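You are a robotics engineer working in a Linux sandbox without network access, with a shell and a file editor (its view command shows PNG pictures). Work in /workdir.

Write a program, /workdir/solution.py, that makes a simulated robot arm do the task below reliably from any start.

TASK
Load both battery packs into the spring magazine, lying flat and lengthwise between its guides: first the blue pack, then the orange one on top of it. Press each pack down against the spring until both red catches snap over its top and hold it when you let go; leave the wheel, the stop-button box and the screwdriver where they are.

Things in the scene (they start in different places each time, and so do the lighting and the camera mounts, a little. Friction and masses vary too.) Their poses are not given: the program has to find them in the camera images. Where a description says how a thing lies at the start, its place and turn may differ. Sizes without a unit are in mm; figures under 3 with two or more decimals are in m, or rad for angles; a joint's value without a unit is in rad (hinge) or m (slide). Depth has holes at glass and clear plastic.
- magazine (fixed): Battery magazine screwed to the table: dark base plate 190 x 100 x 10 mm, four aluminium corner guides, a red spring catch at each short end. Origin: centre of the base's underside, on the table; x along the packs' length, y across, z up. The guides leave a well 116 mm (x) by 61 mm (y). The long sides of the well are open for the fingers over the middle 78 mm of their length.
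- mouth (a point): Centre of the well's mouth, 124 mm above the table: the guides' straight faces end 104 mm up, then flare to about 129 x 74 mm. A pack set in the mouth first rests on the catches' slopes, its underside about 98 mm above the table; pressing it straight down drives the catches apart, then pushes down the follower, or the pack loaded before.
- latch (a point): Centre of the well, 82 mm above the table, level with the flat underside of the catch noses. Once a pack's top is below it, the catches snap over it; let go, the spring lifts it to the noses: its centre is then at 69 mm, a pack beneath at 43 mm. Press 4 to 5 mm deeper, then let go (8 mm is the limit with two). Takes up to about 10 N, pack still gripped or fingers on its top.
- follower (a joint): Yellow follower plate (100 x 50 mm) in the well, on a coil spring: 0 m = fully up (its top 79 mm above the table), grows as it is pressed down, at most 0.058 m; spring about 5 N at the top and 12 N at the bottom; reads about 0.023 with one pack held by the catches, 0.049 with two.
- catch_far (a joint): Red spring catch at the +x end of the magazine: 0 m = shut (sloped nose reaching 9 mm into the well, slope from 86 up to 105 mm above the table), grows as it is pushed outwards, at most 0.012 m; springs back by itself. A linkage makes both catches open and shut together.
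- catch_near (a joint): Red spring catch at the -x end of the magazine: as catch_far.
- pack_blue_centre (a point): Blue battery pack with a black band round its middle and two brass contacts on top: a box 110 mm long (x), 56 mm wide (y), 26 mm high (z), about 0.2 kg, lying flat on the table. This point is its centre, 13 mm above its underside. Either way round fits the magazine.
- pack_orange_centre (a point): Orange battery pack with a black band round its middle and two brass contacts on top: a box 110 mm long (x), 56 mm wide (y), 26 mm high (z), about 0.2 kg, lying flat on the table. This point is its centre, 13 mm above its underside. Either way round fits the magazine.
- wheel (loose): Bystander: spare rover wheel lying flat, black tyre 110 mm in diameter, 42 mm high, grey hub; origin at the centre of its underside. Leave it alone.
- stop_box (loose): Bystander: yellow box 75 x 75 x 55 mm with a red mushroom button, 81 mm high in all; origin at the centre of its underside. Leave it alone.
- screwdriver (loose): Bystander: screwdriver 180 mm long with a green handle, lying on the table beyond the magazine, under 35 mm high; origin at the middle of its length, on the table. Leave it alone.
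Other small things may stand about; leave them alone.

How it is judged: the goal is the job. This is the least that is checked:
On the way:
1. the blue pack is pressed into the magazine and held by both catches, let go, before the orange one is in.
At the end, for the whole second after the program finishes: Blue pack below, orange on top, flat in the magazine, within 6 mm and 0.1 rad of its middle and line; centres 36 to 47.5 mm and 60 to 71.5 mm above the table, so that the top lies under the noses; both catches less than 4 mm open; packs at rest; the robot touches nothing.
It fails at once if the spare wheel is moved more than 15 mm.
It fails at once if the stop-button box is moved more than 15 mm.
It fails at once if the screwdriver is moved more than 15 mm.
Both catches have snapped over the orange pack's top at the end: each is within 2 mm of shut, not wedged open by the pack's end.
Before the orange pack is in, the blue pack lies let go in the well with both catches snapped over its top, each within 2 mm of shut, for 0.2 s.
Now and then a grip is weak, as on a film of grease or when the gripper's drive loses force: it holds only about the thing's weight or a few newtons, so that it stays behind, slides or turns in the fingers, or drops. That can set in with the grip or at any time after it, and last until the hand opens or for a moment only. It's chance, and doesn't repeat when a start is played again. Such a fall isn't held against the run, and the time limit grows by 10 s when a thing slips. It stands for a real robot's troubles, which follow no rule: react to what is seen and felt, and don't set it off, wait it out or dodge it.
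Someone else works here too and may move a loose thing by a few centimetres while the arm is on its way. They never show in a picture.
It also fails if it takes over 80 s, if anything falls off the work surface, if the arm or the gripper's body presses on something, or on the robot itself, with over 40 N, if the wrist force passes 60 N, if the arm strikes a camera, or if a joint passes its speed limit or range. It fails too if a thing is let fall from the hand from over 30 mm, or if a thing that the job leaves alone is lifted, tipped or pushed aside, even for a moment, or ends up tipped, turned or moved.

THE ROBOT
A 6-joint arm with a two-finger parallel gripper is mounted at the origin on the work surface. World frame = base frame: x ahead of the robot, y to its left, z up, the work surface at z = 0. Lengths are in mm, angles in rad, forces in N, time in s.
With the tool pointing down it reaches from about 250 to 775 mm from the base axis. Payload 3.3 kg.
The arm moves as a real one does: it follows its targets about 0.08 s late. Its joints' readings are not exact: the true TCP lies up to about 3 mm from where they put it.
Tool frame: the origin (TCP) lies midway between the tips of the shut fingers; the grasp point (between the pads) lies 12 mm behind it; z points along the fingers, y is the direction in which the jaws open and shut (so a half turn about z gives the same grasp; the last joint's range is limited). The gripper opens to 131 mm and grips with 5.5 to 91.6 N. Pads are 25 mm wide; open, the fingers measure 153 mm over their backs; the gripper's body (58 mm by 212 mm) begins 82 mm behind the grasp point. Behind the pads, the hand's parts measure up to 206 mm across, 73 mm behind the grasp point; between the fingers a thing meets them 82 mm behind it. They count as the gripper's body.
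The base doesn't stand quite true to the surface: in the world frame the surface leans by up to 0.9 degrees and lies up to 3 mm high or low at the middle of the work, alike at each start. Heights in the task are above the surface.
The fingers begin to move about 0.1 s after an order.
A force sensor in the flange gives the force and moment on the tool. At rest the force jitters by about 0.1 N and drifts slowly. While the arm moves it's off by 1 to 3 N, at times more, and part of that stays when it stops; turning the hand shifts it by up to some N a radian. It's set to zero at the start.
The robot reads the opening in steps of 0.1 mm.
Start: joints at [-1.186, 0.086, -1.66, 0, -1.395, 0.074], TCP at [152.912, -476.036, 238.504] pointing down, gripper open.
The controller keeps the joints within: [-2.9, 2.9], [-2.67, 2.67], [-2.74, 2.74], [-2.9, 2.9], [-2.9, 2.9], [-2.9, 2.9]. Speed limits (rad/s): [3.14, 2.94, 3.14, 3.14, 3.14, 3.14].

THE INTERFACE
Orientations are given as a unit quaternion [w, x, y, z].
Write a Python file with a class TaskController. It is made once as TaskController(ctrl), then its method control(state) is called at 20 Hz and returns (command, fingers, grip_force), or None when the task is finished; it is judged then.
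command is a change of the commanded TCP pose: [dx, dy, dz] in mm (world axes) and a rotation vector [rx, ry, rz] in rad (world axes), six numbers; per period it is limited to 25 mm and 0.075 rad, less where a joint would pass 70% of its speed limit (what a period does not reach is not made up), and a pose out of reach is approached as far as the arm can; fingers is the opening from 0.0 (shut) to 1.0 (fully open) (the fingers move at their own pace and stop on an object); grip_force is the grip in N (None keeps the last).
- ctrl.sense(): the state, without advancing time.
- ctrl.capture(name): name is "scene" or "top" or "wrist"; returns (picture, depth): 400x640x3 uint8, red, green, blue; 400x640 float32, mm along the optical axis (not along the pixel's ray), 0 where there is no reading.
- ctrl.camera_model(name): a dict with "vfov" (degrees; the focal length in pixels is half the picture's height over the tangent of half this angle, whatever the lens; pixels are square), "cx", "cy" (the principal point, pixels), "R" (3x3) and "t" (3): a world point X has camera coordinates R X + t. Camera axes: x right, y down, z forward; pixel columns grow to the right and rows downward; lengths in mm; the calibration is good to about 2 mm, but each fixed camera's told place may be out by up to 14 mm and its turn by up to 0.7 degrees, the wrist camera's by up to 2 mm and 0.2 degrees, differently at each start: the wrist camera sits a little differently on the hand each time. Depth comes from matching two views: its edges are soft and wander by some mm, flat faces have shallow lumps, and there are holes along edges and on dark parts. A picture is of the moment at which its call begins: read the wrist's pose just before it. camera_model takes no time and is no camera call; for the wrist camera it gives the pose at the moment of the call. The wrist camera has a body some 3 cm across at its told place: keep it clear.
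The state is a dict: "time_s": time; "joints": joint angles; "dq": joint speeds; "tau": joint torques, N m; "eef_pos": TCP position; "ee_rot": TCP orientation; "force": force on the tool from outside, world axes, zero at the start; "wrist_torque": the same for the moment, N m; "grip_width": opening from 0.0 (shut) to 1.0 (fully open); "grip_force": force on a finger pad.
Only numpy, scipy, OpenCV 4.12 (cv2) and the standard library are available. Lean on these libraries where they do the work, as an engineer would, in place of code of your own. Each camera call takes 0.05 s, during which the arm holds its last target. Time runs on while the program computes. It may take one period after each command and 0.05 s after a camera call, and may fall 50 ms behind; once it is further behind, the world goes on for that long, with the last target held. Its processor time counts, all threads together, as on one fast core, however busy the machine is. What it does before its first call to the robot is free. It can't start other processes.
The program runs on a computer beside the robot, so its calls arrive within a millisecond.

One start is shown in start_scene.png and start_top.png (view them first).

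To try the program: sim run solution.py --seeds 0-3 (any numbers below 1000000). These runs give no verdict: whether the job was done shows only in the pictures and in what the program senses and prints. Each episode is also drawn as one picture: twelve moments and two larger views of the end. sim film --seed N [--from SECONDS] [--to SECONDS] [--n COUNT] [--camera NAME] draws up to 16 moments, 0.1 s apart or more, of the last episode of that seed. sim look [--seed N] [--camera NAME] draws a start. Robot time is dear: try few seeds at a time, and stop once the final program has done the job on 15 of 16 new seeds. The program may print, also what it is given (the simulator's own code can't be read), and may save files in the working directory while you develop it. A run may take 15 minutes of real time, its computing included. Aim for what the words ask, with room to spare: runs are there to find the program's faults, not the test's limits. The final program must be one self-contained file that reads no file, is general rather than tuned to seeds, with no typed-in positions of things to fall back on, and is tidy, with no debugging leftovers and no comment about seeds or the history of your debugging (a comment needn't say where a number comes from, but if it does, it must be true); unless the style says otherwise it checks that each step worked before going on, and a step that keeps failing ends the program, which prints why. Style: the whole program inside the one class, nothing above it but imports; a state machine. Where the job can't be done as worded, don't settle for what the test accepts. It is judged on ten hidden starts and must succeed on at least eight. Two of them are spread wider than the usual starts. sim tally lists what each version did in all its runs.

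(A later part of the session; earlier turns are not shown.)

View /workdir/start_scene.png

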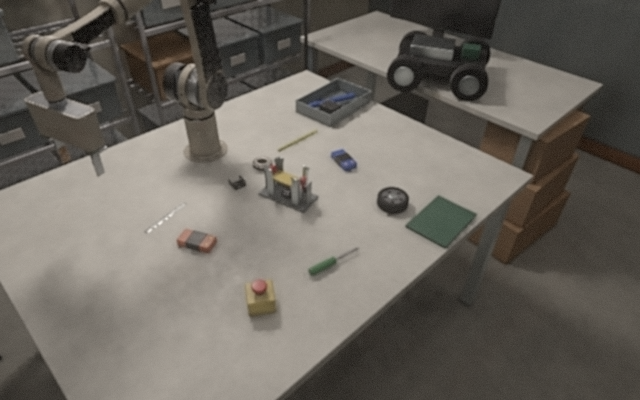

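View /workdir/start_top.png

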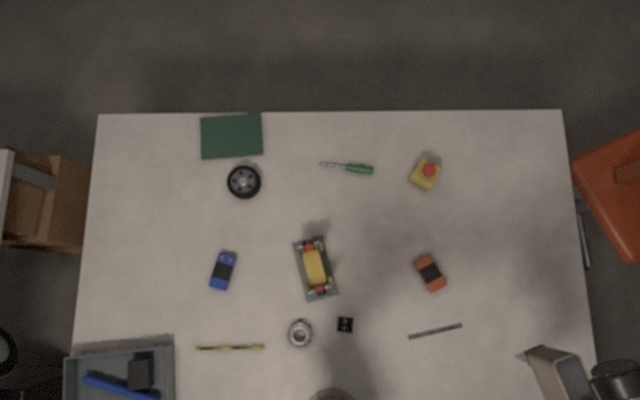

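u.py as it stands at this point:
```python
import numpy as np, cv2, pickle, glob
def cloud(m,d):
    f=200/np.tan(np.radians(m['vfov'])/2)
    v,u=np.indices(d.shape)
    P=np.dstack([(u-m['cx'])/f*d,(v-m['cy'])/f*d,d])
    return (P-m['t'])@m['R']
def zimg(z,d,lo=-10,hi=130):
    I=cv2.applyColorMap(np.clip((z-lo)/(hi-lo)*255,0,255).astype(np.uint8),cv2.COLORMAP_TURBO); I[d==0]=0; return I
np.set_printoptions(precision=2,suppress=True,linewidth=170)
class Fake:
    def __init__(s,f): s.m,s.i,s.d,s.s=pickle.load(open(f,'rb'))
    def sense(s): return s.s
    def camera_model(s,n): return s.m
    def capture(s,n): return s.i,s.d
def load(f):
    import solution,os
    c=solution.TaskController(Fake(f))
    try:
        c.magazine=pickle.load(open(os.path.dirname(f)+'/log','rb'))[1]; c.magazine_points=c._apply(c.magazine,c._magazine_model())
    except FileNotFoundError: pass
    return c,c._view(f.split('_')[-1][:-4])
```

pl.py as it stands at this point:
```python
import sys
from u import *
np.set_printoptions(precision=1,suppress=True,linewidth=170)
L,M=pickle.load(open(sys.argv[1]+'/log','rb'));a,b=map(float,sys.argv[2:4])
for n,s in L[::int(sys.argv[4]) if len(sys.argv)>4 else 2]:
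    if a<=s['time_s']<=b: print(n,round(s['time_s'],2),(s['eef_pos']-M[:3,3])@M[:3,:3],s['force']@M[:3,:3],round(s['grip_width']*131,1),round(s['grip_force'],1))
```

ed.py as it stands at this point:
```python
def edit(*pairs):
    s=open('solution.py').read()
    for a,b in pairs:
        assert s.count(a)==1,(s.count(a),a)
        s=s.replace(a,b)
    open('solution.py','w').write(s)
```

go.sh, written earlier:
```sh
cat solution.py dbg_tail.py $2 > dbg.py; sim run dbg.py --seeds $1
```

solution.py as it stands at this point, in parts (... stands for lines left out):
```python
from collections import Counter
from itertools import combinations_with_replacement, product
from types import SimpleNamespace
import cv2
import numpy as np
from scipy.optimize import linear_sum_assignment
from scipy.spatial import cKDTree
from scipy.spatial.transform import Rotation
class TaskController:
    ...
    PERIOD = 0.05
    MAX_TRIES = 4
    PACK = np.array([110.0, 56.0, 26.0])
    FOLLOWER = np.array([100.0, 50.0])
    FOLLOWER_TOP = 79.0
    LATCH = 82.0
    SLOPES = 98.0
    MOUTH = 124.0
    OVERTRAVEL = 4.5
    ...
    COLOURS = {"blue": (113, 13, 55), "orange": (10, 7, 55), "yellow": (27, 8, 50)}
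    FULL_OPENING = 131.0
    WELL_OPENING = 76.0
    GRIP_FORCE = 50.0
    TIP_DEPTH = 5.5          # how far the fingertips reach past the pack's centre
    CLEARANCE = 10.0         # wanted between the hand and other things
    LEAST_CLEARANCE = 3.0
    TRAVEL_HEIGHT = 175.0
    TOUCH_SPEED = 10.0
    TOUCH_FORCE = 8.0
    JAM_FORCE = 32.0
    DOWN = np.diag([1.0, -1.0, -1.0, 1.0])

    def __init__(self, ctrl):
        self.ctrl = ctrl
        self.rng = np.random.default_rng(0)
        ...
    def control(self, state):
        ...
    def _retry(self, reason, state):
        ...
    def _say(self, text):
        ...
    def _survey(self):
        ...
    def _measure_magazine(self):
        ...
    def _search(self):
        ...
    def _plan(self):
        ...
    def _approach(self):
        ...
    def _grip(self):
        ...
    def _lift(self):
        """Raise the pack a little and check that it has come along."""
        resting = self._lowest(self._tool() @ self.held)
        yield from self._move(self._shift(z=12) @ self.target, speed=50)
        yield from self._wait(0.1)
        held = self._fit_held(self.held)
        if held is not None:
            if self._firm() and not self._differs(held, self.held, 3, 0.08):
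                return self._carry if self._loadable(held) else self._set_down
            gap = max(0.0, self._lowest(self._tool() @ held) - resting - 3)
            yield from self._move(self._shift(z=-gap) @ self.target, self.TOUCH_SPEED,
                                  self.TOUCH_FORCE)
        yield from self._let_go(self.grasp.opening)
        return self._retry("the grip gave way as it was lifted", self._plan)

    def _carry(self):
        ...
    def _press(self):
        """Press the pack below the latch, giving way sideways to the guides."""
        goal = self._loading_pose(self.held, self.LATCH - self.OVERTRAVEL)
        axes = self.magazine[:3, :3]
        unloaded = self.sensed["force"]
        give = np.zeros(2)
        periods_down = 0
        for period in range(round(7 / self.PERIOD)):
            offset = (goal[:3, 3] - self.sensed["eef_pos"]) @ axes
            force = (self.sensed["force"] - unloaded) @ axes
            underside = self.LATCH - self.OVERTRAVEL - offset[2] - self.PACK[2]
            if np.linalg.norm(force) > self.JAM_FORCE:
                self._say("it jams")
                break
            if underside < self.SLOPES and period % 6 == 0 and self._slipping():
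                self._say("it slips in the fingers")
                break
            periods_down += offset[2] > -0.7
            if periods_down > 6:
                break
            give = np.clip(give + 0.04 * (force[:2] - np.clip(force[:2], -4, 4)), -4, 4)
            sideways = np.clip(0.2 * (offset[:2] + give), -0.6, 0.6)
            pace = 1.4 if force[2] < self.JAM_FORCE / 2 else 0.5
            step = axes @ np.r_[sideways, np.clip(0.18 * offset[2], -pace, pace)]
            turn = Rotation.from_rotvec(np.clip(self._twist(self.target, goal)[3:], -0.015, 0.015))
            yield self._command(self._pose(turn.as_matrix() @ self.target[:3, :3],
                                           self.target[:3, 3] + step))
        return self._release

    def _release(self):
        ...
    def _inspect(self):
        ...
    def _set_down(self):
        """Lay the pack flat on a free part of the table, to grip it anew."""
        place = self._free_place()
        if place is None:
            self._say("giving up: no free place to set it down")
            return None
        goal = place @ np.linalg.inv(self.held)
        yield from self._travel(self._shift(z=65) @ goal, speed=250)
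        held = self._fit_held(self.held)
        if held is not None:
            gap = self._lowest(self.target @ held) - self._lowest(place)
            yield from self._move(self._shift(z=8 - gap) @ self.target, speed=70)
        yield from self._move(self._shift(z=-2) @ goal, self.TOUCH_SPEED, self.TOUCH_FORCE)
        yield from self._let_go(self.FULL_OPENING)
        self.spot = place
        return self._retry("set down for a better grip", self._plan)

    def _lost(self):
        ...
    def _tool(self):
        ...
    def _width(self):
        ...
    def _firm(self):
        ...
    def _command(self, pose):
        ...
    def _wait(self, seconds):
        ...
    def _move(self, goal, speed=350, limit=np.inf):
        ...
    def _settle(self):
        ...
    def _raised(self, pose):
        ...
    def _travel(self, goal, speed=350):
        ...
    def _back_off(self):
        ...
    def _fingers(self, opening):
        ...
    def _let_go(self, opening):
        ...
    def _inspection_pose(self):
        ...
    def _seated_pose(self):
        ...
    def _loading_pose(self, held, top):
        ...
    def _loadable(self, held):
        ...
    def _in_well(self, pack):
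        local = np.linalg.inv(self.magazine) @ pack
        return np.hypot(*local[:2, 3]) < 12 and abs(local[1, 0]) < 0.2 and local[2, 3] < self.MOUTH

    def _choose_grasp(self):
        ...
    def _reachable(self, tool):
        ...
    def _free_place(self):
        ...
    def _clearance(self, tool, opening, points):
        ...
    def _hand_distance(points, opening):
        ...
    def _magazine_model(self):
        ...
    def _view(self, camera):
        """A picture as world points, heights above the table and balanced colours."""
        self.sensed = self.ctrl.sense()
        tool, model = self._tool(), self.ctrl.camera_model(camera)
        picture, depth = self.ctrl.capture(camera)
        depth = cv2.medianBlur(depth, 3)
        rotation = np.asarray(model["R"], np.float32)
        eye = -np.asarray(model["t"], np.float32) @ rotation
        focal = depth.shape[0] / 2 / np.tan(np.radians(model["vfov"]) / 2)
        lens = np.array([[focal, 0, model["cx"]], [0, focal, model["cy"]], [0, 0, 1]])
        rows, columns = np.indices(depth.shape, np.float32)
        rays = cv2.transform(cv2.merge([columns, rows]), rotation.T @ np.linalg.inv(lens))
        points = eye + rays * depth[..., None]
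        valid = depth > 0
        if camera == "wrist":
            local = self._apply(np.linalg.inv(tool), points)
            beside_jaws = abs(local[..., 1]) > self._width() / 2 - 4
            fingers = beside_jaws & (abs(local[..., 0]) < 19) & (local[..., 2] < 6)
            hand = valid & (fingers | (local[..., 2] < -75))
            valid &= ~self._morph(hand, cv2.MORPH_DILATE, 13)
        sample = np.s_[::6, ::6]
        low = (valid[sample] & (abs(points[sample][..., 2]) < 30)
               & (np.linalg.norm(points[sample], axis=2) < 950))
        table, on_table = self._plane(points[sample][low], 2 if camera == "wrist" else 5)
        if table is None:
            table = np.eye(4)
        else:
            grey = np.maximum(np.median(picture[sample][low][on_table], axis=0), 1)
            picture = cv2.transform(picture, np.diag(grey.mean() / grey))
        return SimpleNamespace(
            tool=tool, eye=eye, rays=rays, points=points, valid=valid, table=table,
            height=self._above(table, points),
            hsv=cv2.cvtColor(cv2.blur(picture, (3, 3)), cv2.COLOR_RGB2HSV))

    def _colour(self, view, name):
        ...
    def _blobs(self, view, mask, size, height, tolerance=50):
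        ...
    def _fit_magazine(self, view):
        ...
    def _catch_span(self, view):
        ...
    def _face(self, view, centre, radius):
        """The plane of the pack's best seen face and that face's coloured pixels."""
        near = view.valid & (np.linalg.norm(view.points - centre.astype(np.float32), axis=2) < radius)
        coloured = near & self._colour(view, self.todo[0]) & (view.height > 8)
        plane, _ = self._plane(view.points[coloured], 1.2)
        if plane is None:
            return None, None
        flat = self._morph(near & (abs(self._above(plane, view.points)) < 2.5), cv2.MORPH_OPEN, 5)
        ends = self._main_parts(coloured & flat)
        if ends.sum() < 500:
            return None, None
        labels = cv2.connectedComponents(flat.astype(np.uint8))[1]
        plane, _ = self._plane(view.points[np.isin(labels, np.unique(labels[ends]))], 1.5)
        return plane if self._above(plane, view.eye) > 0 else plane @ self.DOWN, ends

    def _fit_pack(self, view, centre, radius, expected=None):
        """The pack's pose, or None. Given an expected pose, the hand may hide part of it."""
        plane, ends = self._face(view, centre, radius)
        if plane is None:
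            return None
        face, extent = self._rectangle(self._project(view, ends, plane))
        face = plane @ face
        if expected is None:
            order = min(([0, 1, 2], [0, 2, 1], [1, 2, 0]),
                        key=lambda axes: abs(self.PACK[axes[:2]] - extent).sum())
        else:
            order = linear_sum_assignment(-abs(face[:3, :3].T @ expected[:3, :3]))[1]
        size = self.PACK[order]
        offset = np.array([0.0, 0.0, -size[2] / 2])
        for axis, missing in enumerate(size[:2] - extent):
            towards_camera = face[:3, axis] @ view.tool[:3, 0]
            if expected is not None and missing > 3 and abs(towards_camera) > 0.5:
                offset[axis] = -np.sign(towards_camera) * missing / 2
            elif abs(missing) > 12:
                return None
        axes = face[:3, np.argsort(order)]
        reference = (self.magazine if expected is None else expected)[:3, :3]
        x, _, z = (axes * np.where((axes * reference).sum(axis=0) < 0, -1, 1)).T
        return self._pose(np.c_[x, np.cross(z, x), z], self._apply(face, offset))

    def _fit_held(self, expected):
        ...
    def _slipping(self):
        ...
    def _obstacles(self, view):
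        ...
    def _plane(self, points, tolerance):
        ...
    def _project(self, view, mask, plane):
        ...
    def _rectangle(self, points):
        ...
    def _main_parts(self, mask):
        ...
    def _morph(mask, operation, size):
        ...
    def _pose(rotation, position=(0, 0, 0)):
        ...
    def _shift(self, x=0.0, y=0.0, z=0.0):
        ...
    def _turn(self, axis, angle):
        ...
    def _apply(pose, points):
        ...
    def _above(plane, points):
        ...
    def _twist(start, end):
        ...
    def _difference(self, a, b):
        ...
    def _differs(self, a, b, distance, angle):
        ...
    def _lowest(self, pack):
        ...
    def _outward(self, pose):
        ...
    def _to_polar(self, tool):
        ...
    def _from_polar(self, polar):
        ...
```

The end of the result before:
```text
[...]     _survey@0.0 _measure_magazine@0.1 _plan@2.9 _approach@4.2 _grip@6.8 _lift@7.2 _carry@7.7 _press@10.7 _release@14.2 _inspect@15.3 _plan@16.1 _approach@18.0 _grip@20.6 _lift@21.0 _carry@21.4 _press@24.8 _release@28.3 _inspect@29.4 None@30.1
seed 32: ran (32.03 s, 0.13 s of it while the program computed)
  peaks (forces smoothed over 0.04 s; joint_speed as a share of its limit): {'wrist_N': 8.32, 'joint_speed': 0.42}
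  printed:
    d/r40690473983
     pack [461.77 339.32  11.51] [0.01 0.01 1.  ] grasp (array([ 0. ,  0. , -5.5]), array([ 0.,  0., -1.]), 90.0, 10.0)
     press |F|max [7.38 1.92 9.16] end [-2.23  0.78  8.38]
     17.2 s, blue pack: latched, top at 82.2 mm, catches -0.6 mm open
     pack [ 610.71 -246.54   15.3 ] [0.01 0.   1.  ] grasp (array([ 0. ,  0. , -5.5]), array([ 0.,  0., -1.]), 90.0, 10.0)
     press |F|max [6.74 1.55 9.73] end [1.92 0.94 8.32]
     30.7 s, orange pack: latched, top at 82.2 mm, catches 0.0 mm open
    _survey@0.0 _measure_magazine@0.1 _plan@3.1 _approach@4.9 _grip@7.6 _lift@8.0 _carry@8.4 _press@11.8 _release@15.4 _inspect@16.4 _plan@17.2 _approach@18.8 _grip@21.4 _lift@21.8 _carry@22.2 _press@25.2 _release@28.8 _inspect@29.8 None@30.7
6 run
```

```bash
cd /workdir; cat > injA.py <<'E'
B2=TaskController
class TaskController(B2):
    # blue: first grasp lengthwise; both packs: first press with the least grip force
    done=set()
    def _choose_grasp(s):
        if 'g' not in s.done:
            s.done.add('g'); s.obstacles=np.vstack([s.obstacles,s._apply(s.pack,np.array([[x,42,0.] for x in range(-60,61,5)]))])
        return super()._choose_grasp()
    def control(s,st):
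        r=super().control(st)
        if r and s.last=='_press' and s.todo[0] not in s.done: return r[0],r[1],5.5
        if r and s.last in('_release','_lost'): s.done.add(s.todo[0])
        return r
E
cat > injB.py <<'E'
B2=TaskController
class TaskController(B2):
    # first stands the blue pack on its long side, where it lies
    done=set()
    def _choose_grasp(s):
        if 'g' not in s.done:
            s.done.add('g')
            for spin,lean in product((0,np.pi),(.785,-.785)):
                pose=s._turn('z',spin+np.pi/2)@s._turn('y',lean)@s.DOWN
                for a in (1.571,-1.571):
                    end=s._shift(z=16)@s.pack@s._turn('x',a)@pose
                    if s._reachable(s.pack@pose) and s._reachable(end):
                        s.end=end; return SimpleNamespace(pose=pose,opening=131.,room=5,width=110.)
        return super()._choose_grasp()
    def _set_down(s):
        if 's' in s.done: return (yield from super()._set_down())
        s.done.add('s')
        yield from s._move(s._shift(z=30)@s.target); yield from s._move(s._shift(z=25)@s.end); yield from s._move(s.end,10,8)
        yield from s._let_go(131.); return s._plan
E
sh go.sh 33 injA.py | grep -v ' mag'; sh go.sh 30 injB.py | grep -v ' mag'
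```

```text
seed 33: ran (48.59 s, 0.49 s of it while the program computed)
  peaks (forces smoothed over 0.04 s; joint_speed as a share of its limit): {'wrist_N': 31.25, 'joint_speed': 0.42}; upsets: ['pack_blue was moved 18 mm at 1.3 s']
  printed:
    d/r41712943813
     pack [ 538.07 -209.13   13.38] [-0.  0.  1.] grasp (array([ 0. ,  0. , -5.5]), array([ 0.,  0., -1.]), 131.0, 10.0)
     held 9.2 (array([-1.41, -0.3 , -6.45]), 0.004) w 109.6 f 50.0
     held 9.6 (array([-1.68, -0.9 , -6.42]), 0.002) w 109.6 f 50.0
     held 11.5 (array([-1.62, -1.15, -6.45]), 0.005) w 109.6 f 50.0
     14.1 s, blue pack: set down for a better grip; trying again
     pack [ 457.69 -241.79   13.68] [0. 0. 1.] grasp (array([ 0. ,  0. , -5.5]), array([ 0.,  0., -1.]), 90.0, 10.0)
     held 19.6 (array([-0.48, -0.29, -6.67]), 0.007) w 55.7 f 50.0
     held 20.1 (array([-0.42, -0.57, -6.65]), 0.006) w 55.7 f 50.0
     held 22.4 (array([-0.86, -0.19, -6.65]), 0.006) w 55.7 f 50.0
     24.1 s, blue pack: it slips in the fingers
     press |F|max [3.07 1.06 5.1 ] end [-2.7   0.2   3.38]
     25.6 s, blue pack: the pack and both catches are not in sight; trying again
     pack [513.59  16.13 101.24] [-0.18  0.05  0.98] grasp (array([ 0. ,  0. , -5.5]), array([ 0.,  0., -1.]), 90.0, 10.0)
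     held 28.9 (array([-0.84, -0.76, -6.83]), 0.006) w 55.7 f 49.9
     press |F|max [4.95 3.9  8.76] end [3.27 0.2  6.2 ]
     33.2 s, blue pack: latched, top at 82.2 mm, catches -0.2 mm open
     pack [534.06 357.98   9.6 ] [0.01 0.   1.  ] grasp (array([ 0. ,  0. , -5.5]), array([ 0.,  0., -1.]), 90.0, 10.0)
     held 38.2 (array([-1.99, -0.21, -6.65]), 0.011) w 55.7 f 49.9
     held 38.6 (array([-1.75, -0.22, -6.67]), 0.011) w 55.7 f 49.9
     held 41.4 (array([-2.06, -0.53, -6.57]), 0.01) w 55.7 f 50.0
     press |F|max [ 5.14  1.57 10.74] end [2.4  0.36 8.99]
     47.2 s, orange pack: latched, top at 82.3 mm, catches -0.2 mm open
    _survey@0.0 _measure_magazine@0.1 _plan@3.0 _approach@4.5 _grip@8.8 _lift@9.2 _set_down@9.6 _plan@14.1 _approach@16.6 _grip@19.2 _lift@19.6 _carry@20.1 _press@22.9 _release@24.1 _inspect@25.2 _plan@25.6 _approach@26.1 _grip@28.5 _press@28.9 _release@31.4 _inspect@32.5 _plan@33.2 _approach@35.2 _grip@37.8 _lift@38.2 _carry@38.6 _press@41.9 _release@45.4 _inspect@46.5 None@47.2
seed 33 drawn, picture: /workdir/pics/film_16_33.png
1 run
seed 30: ran (40.16 s, 0.66 s of it while the program computed)
  peaks (forces smoothed over 0.04 s; joint_speed as a share of its limit): {'wrist_N': 10.73, 'joint_speed': 0.33}
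  printed:
    d/r66190073898
     held 8.9 None w 109.6 f 50.0
     10.0 s, blue pack: the grip did not take; trying again
     pack [454.77 267.94  10.21] [0.01 0.   1.  ] grasp (array([ 0. ,  0. , -5.5]), array([ 0.,  0., -1.]), 90.0, 10.0)
     held 15.6 (array([-1.2 , -0.85, -5.4 ]), 0.007) w 55.7 f 49.9
     held 16.0 (array([-1.06, -0.44, -5.42]), 0.007) w 55.7 f 49.9
     held 18.8 (array([-1.23, -0.78, -5.45]), 0.007) w 55.7 f 49.9
     press |F|max [ 7.44  2.66 10.03] end [2.88 0.11 8.49]
     24.8 s, blue pack: latched, top at 82.2 mm, catches 0.0 mm open
     pack [ 493.26 -235.14   13.73] [0. 0. 1.] grasp (array([ 0. ,  0. , -5.5]), array([ 0.,  0., -1.]), 90.0, 10.0)
     held 29.7 (array([-0.65, -0.61, -5.43]), 0.007) w 55.7 f 50.0
     held 30.1 (array([-0.65, -0.64, -5.43]), 0.006) w 55.7 f 50.0
     held 32.6 (array([-0.25, -0.58, -5.48]), 0.007) w 55.7 f 50.0
     press |F|max [ 8.26  3.1  10.46] end [1.91 1.94 8.73]
     38.7 s, orange pack: latched, top at 82.2 mm, catches 0.5 mm open
    _survey@0.0 _measure_magazine@0.1 _plan@2.6 _approach@4.1 _grip@8.5 _plan@10.0 _approach@12.6 _grip@15.2 _lift@15.6 _carry@16.0 _press@19.3 _release@23.0 _inspect@24.1 _plan@24.8 _approach@26.5 _grip@29.3 _lift@29.7 _carry@30.1 _press@33.1 _release@36.9 _inspect@38.0 None@38.7
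seed 30 drawn, picture: /workdir/pics/film_17_30.png
1 run
```

```bash
cd /workdir; python3 - <<'E'
from u import *
L,M=pickle.load(open('d/r41712943813/log','rb'))
for n,s in L:
    if np.linalg.norm(s['force'])>12: print(n,round(s['time_s'],2),s['eef_pos'],s['force'])
I=[]
def near(d,t): return min(glob.glob(d+'/*wrist.pkl'),key=lambda f:abs(float(f.split('/')[-1][:5])-t))
for d,t in [('d/r41712943813',9.2),('d/r41712943813',25.6),('d/r66190073898',6.5),('d/r66190073898',8.9)]:
    c,v=load(near(d,t));I.append(np.hstack([c.ctrl.i[...,::-1],zimg(v.height,v.valid)]))
cv2.imwrite('m.png',np.vstack(I))
E
python3 pl.py d/r41712943813 12 13.6 1
```

View /workdir/m.png

```text
_set_down 13.03 [ 460.17 -238.76    7.75] [-3.65  3.32 32.8 ]
_set_down 13.08 [ 460.16 -238.75    7.74] [-3.64  3.36 32.72]
_set_down 13.13 [ 460.19 -238.78    7.78] [-3.83  2.48 30.22]
_set_down 13.18 [ 460.19 -238.77    7.77] [-3.78  2.29 28.35]
_set_down 12.03 [  18.7 -259.1   42.6] [-0.  -0.9 -2.7] 109.6 50.0
_set_down 12.08 [  18.3 -259.1   36.8] [-0.7 -1.7 -2.2] 109.6 50.0
_set_down 12.13 [  18.1 -259.    31.3] [ 0.3 -1.  -1.7] 109.6 50.0
_set_down 12.18 [  18.  -259.    26.5] [-0.4 -0.4 -1.7] 109.6 50.0
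_set_down 12.23 [  17.9 -259.    22.2] [-0.2 -1.  -2.2] 109.6 50.0
_set_down 12.28 [  17.9 -259.    18.8] [-0.2 -1.4 -2.6] 109.6 50.0
_set_down 12.33 [  17.9 -259.    16.1] [ 0.2 -2.2 -2.1] 109.6 50.0
_set_down 12.38 [  17.9 -258.9   14.3] [ 0.5 -1.5 -2. ] 109.6 50.0
_set_down 12.43 [  17.9 -258.9   13.5] [ 0.2 -1.5 -2.3] 109.6 50.0
_set_down 12.48 [  18.  -259.    13.4] [ 0.8 -1.4 -1.5] 109.6 50.0
_set_down 12.53 [  18.2 -259.    13.5] [ 0.6 -1.1 -1.6] 109.6 50.0
_set_down 12.58 [  18.3 -259.    13.4] [ 0.6 -1.2 -1.8] 109.6 50.0
_set_down 12.63 [  18.6 -259.1   13.5] [ 0.3 -1.3 -2. ] 109.6 50.0
_set_down 12.68 [  18.9 -259.1   13.4] [ 0.3 -1.2 -1.9] 109.6 50.0
_set_down 12.73 [  19.1 -259.1   13.1] [-0.  -1.2 -1.6] 109.6 50.0
_set_down 12.78 [  19.  -259.1   12.5] [-0.  -1.3 -1.6] 109.6 50.0
_set_down 12.83 [  18.8 -259.1   11.6] [ 0.4 -0.7 -1.6] 109.6 50.0
_set_down 12.88 [  18.6 -259.    10.7] [ 0.2 -0.8 -1. ] 109.6 50.0
_set_down 12.93 [  18.5 -259.     9.8] [ 0.4 -1.2 -1.7] 109.6 50.0
_set_down 12.98 [  18.4 -259.     8.9] [ 0.3 -0.8 -1.5] 109.6 50.0
_set_down 13.03 [  18.4 -259.     8.6] [-4.5  2.1 32.8] 109.6 50.0
_set_down 13.08 [  18.4 -259.     8.6] [-4.5  2.2 32.7] 109.6 50.0
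_set_down 13.13 [  18.4 -259.     8.7] [-4.5  1.3 30.2] 109.6 50.0
_set_down 13.18 [  18.4 -259.     8.6] [-4.4  1.1 28.3] 109.6 50.0
_set_down 13.23 [  18.5 -259.     8.2] [ 2.6 -1.4  1.9] 114.6 0.0
_set_down 13.28 [  18.2 -259.     7.7] [ 1.  -1.2  0.4] 123.7 0.0
_set_down 13.33 [  18.  -258.9    7.4] [ 0.4 -1.3  0.2] 128.5 0.0
_set_down 13.38 [  18.  -258.9    7.2] [ 0.1 -1.4 -0.1] 130.1 0.0
_set_down 13.43 [  17.9 -258.9    7.1] [ 0.  -1.5  0.2] 130.7 0.0
_set_down 13.48 [  17.9 -258.9    7.1] [ 0.2 -1.4  0.1] 130.9 0.0
_set_down 13.53 [  17.9 -258.9    7.1] [ 0.5 -1.3  0. ] 131.0 0.0
_set_down 13.58 [  17.9 -258.9    7.1] [ 0.4 -1.6  0.3] 131.0 0.0
```

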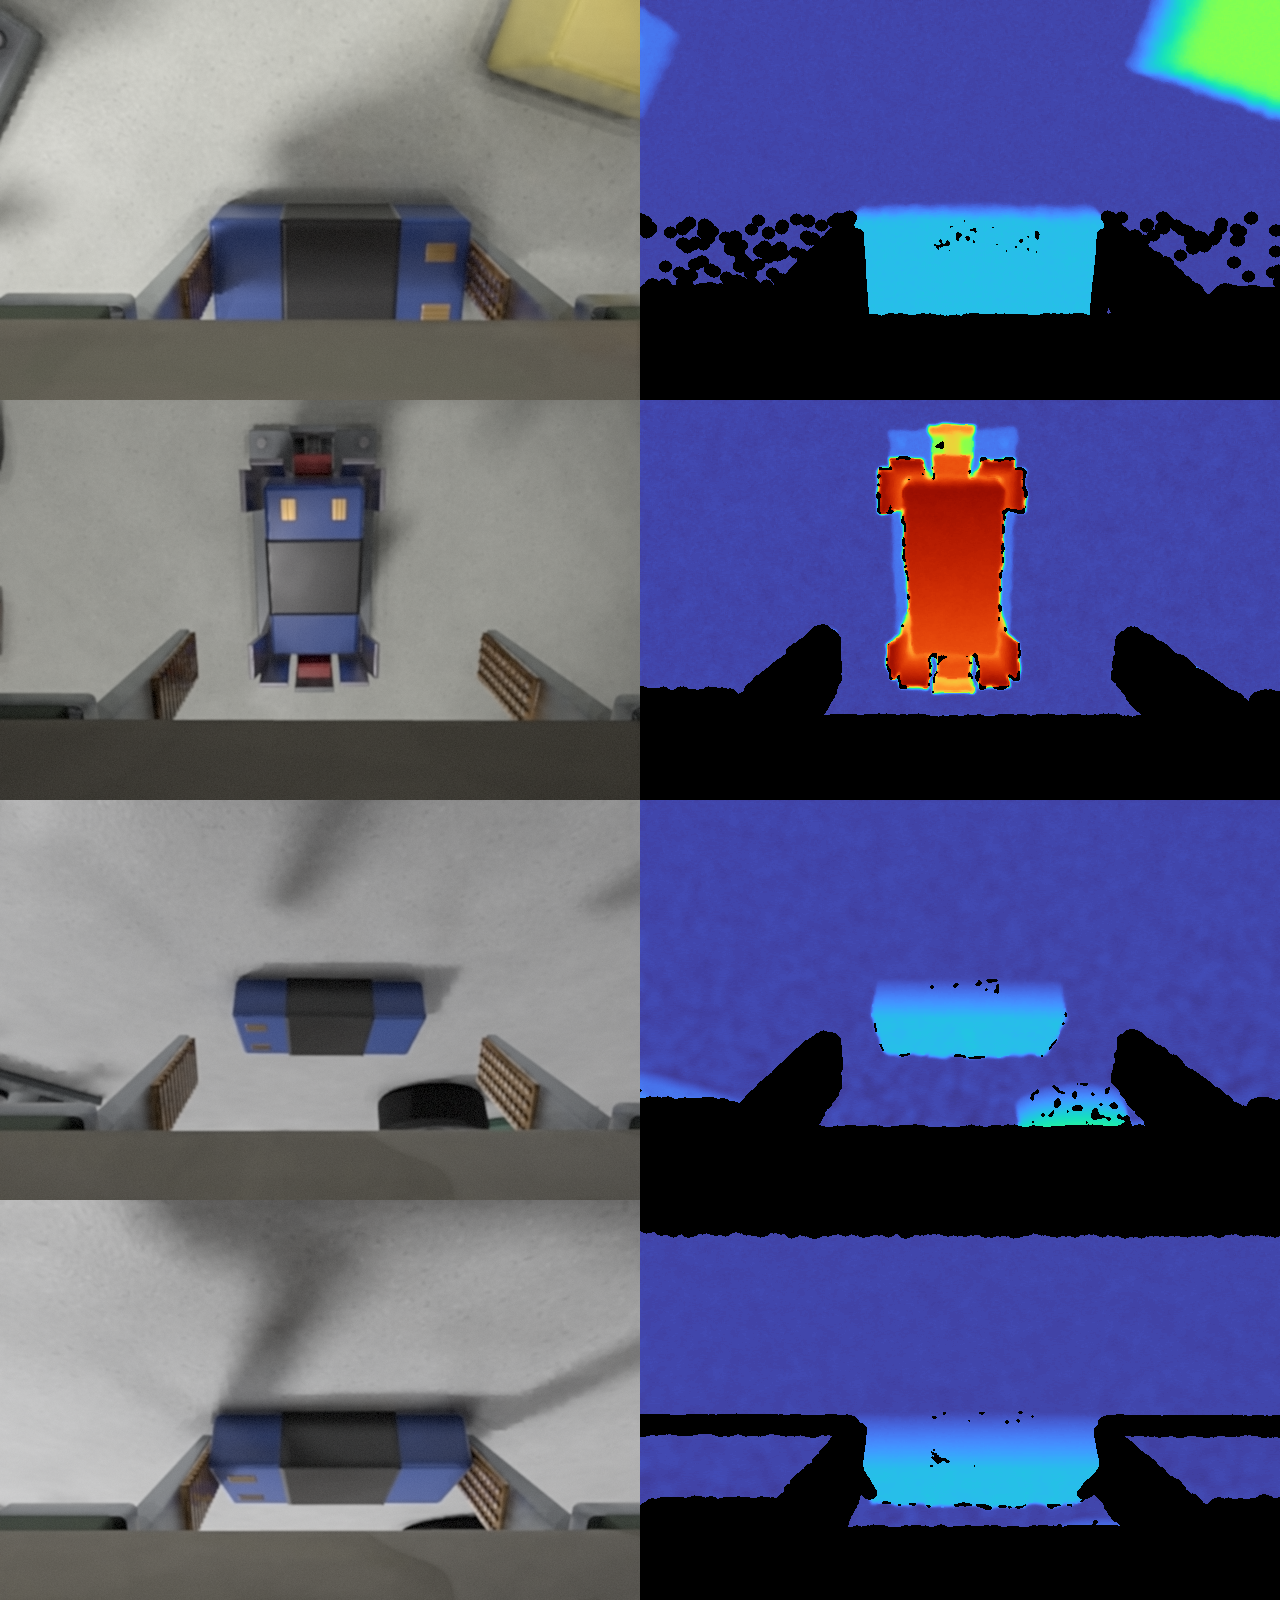

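```bash
cd /workdir; python3 - <<'E'
from ed import edit
edit(
("elif abs(missing) > 12:","elif not -12 < missing < (12 if expected is None else 20):"),
("self._colour(view, self.todo[0]) & (view.height > 8)","self._colour(view, self.todo[0]) & (view.height > 0)"),
("beside_jaws = abs(local[..., 1]) > self._width() / 2 - 4","beside_jaws = abs(abs(local[..., 1]) - self._width() / 2 - 8) < 12"),
("""            yield from self._move(self._shift(z=8 - gap) @ self.target, speed=70)
        yield from self._move(self._shift(z=-2) @ goal, self.TOUCH_SPEED, self.TOUCH_FORCE)
""","""            goal = self._shift(z=-gap) @ self.target
            yield from self._move(self._shift(z=10) @ goal, speed=70)
        yield from self._move(self._shift(z=self.RELEASE_GAP) @ goal, self.TOUCH_SPEED,
                              self.TOUCH_FORCE)
"""),
("- resting - 3)","- resting - self.RELEASE_GAP)"),
("    TOUCH_SPEED = 10.0\n","    RELEASE_GAP = 3.0        # a pack is let go this far above the table, not driven into it\n    TOUCH_SPEED = 10.0\n"),
("""            periods_down += offset[2] > -0.7
""","""            skew = self._twist(self.target, goal)[3:]
            level = np.linalg.norm(skew) < 0.03
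            periods_down += level and offset[2] > -0.7
"""),
("            pace = 1.4 if force[2] < self.JAM_FORCE / 2 else 0.5\n","""            centred = np.linalg.norm(offset[:2] + give) < 4
            pace = 1.4 if level and centred and force[2] < self.JAM_FORCE / 2 else 0.3
"""),
("np.clip(self._twist(self.target, goal)[3:], -0.015","np.clip(skew, -0.015"),
("np.hypot(*local[:2, 3]) < 12","np.hypot(*local[:2, 3]) < 9"),
)
E
cat > injC.py <<'E'
B2=TaskController
class TaskController(B2):
    # each pack is dropped once on the way, at a given distance from the magazine
    done=set(); n=0
    def control(s,st):
        r=super().control(st)
        if r and s.last=='_carry' and s.todo[0] not in s.done and np.linalg.norm(st['eef_pos'][:2]-s.magazine[:2,3])<DIST[s.todo[0]]:
            s.done.add(s.todo[0]); s.n=3
        if s.n: s.n-=1; return r[0],.5,50
        return r
E
(cat injC.py; echo "DIST={'blue':190,'orange':25}")>c1.py; (cat injC.py; echo "DIST={'blue':70,'orange':130}")>c2.py
sh go.sh 30 injB.py | grep -v ' mag'; sh go.sh 34 c1.py | grep -v -e ' mag (' -e held;  sh go.sh 35 c2.py | grep -v -e ' mag (' -e held
```

```text
seed 30: ran (70.07 s, 0.42 s of it while the program computed)
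  peaks (forces smoothed over 0.04 s; joint_speed as a share of its limit): {'wrist_N': 10.42, 'joint_speed': 0.69}
  printed:
    d/r8665744562
     held 8.8 (array([-0.2 , -0.29, -0.28]), -0.702) w 109.6 f 50.0
     held 9.2 (array([-0.7 , -0.83, -0.8 ]), -0.697) w 109.6 f 50.0
     pack [451.29 269.56  25.16] [-0.88  0.47  0.01] grasp (array([ 0.  ,  0.56, -0.56]), array([ 0.  ,  0.71, -0.71]), 131.0, 10.0)
     held 23.1 (array([-2.8 , -1.43,  0.32]), -0.723) w 109.6 f 50.0
     held 23.5 (array([-2.79, -1.26,  0.31]), -0.723) w 109.6 f 50.0
     held 26.7 (array([-2.78, -0.77,  0.28]), -0.724) w 109.6 f 50.0
     29.3 s, blue pack: set down for a better grip; trying again
     pack [470.91 250.75  10.33] [0.01 0.   1.  ] grasp (array([ 0. ,  0. , -5.5]), array([ 0.,  0., -1.]), 90.0, 10.0)
     held 35.0 (array([-1.03, -0.73, -5.47]), 0.007) w 55.7 f 50.0
     held 35.4 (array([-1.06, -0.81, -5.46]), 0.007) w 55.7 f 50.0
     held 38.2 (array([-0.65, -0.62, -5.47]), 0.007) w 55.7 f 50.0
     press |F|max [7.25 1.68 9.06] end [ 1.77 -1.14  7.75]
     44.2 s, blue pack: latched, top at 82.2 mm, catches 0.1 mm open
     pack [ 494.04 -235.56   13.68] [-0.  0.  1.] grasp (array([ 0. ,  0. , -5.5]), array([ 0.,  0., -1.]), 90.0, 10.0)
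     held 48.8 (array([-0.25, -0.18, -5.4 ]), 0.006) w 55.7 f 50.0
     held 49.2 (array([ 0.07, -0.59,  4.25]), 0.003) w 55.7 f 20.1
     50.4 s, orange pack: the grip gave way as it was lifted; trying again
     pack [ 493.71 -234.75   13.74] [0. 0. 1.] grasp (array([ 0. ,  0. , -5.5]), array([ 0.,  0., -1.]), 90.0, 10.0)
     held 54.4 (array([ 0.14, -0.71, -5.44]), 0.007) w 55.7 f 50.0
     held 54.8 (array([ 0.5 , -0.65,  4.38]), 0.003) w 55.9 f 12.3
     56.0 s, orange pack: the grip gave way as it was lifted; trying again
     pack [ 494.32 -235.47   13.7 ] [0. 0. 1.] grasp (array([ 0. ,  0. , -5.5]), array([ 0.,  0., -1.]), 90.0, 10.0)
     held 59.9 (array([-0.66, -0.67, -5.4 ]), 0.007) w 55.7 f 50.0
     held 60.3 (array([-0.64, -0.34, -5.41]), 0.007) w 55.7 f 50.0
     held 62.7 (array([-0.67, -0.23, -5.46]), 0.008) w 55.7 f 50.0
     press |F|max [ 8.51  2.39 10.64] end [2.77 2.06 9.06]
     68.7 s, orange pack: latched, top at 82.2 mm, catches 0.0 mm open
    _survey@0.0 _measure_magazine@0.1 _plan@2.5 _approach@4.0 _grip@8.4 _lift@8.8 _set_down@9.2 _plan@15.3 _approach@18.1 _grip@22.7 _lift@23.1 _set_down@23.5 _plan@29.3 _approach@31.9 _grip@34.6 _lift@35.0 _carry@35.4 _press@38.7 _release@42.4 _inspect@43.5 _plan@44.2 _approach@45.8 _grip@48.4 _lift@48.8 _plan@50.4 _approach@51.3 _grip@54.0 _lift@54.4 _plan@56.0 _approach@56.8 _grip@59.5 _lift@59.9 _carry@60.3 _press@63.2 _release@67.0 _inspect@68.0 None@68.7
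seed 30 drawn, picture: /workdir/pics/film_18_30.png
1 run
seed 34: ran (17.13 s, 0.28 s of it while the program computed)
  peaks (forces smoothed over 0.04 s; joint_speed as a share of its limit): {'wrist_N': 5.15, 'joint_speed': 0.63}
  printed:
    d/r60256015417
     pack [507.14 278.64  11.45] [0.01 0.   1.  ] grasp (array([ 0. ,  0. , -5.5]), array([ 0.,  0., -1.]), 90.0, 10.0)
      9.9 s, blue pack: it slipped out of the fingers; trying again
     pack [518.07  61.52  28.13] [ 0.32 -0.95  0.03] grasp (array([ 0.  , -0.56,  0.56]), array([ 0.  , -0.71,  0.71]), 131.0, 10.0)
     15.7 s, blue pack: giving up: no free place to set it down
    _survey@0.0 _measure_magazine@0.1 _plan@3.1 _approach@4.6 _grip@7.3 _lift@7.7 _carry@8.1 _lost@9.9 _plan@9.9 _approach@10.4 _grip@14.9 _lift@15.3 None@15.7
seed 34 drawn, picture: /workdir/pics/film_19_34.png
1 run
seed 35: ran (51.55 s, 0.6 s of it while the program computed)
  peaks (forces smoothed over 0.04 s; joint_speed as a share of its limit): {'wrist_N': 14.78, 'joint_speed': 0.75}; upsets: ['pack_blue was moved 22 mm at 2.2 s']
  printed:
    d/r91285406959
     pack [480.02 142.86   8.61] [ 0.01 -0.    1.  ] grasp (array([ 0. ,  0. , -5.5]), array([ 0.,  0., -1.]), 90.0, 10.0)
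     11.8 s, blue pack: it slipped out of the fingers; trying again
     pack [620.82  -0.56 119.89] [ 0.34 -0.49  0.8 ] grasp (array([-16.02,   0.  ,  -3.8 ]), array([-0.26,  0.  , -0.97]), 72.0, 9.488129299484385)
     press |F|max [6.83 2.49 9.2 ] end [-0.03 -1.29  8.22]
     24.8 s, blue pack: latched, top at 82.3 mm, catches -0.1 mm open
     pack [ 469.7  -348.31   12.39] [0. 0. 1.] grasp (array([ 0. ,  0. , -5.5]), array([ 0.,  0., -1.]), 90.0, 10.0)
     32.0 s, orange pack: it slipped out of the fingers; trying again
     pack [ 694.58 -181.28   -5.8 ] [ 0.41 -0.91  0.04] grasp None
     32.5 s, orange pack: no room for the hand around it; trying again
     pack [ 702.64 -195.23   10.78] [ 0.01 -0.    1.  ] grasp (array([ 0. ,  0. , -5.5]), array([ 0.,  0., -1.]), 90.0, 10.0)
     41.2 s, orange pack: it slips in the fingers
     press |F|max [ 2.04  3.55 11.45] end [ 0.21  0.01 11.45]
     43.0 s, orange pack: the catches have not snapped over it; trying again
     pack [626.96 -11.37  92.13] [0.01 0.   1.  ] grasp (array([ 0. ,  0. , -5.5]), array([ 0.,  0., -1.]), 90.0, 10.0)
     press |F|max [1.84 4.19 7.48] end [0.05 1.47 5.87]
     50.2 s, orange pack: latched, top at 82.2 mm, catches -0.0 mm open
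    _survey@0.0 _measure_magazine@0.1 _plan@3.1 _approach@5.7 _grip@8.4 _lift@8.8 _carry@9.2 _lost@11.8 _plan@11.8 _approach@12.3 _grip@15.7 _lift@16.1 _carry@16.5 _press@19.0 _release@22.7 _inspect@23.8 _plan@24.8 _approach@26.3 _grip@29.1 _lift@29.5 _carry@29.9 _lost@32.0 _plan@32.0 _approach@33.4 _grip@36.0 _lift@36.4 _carry@36.8 _press@39.3 _release@41.2 _inspect@42.3 _plan@43.0 _approach@43.5 _grip@45.8 _press@46.2 _release@48.4 _inspect@49.5 None@50.2
seed 35 drawn, picture: /workdir/pics/film_20_35.png
1 run
```

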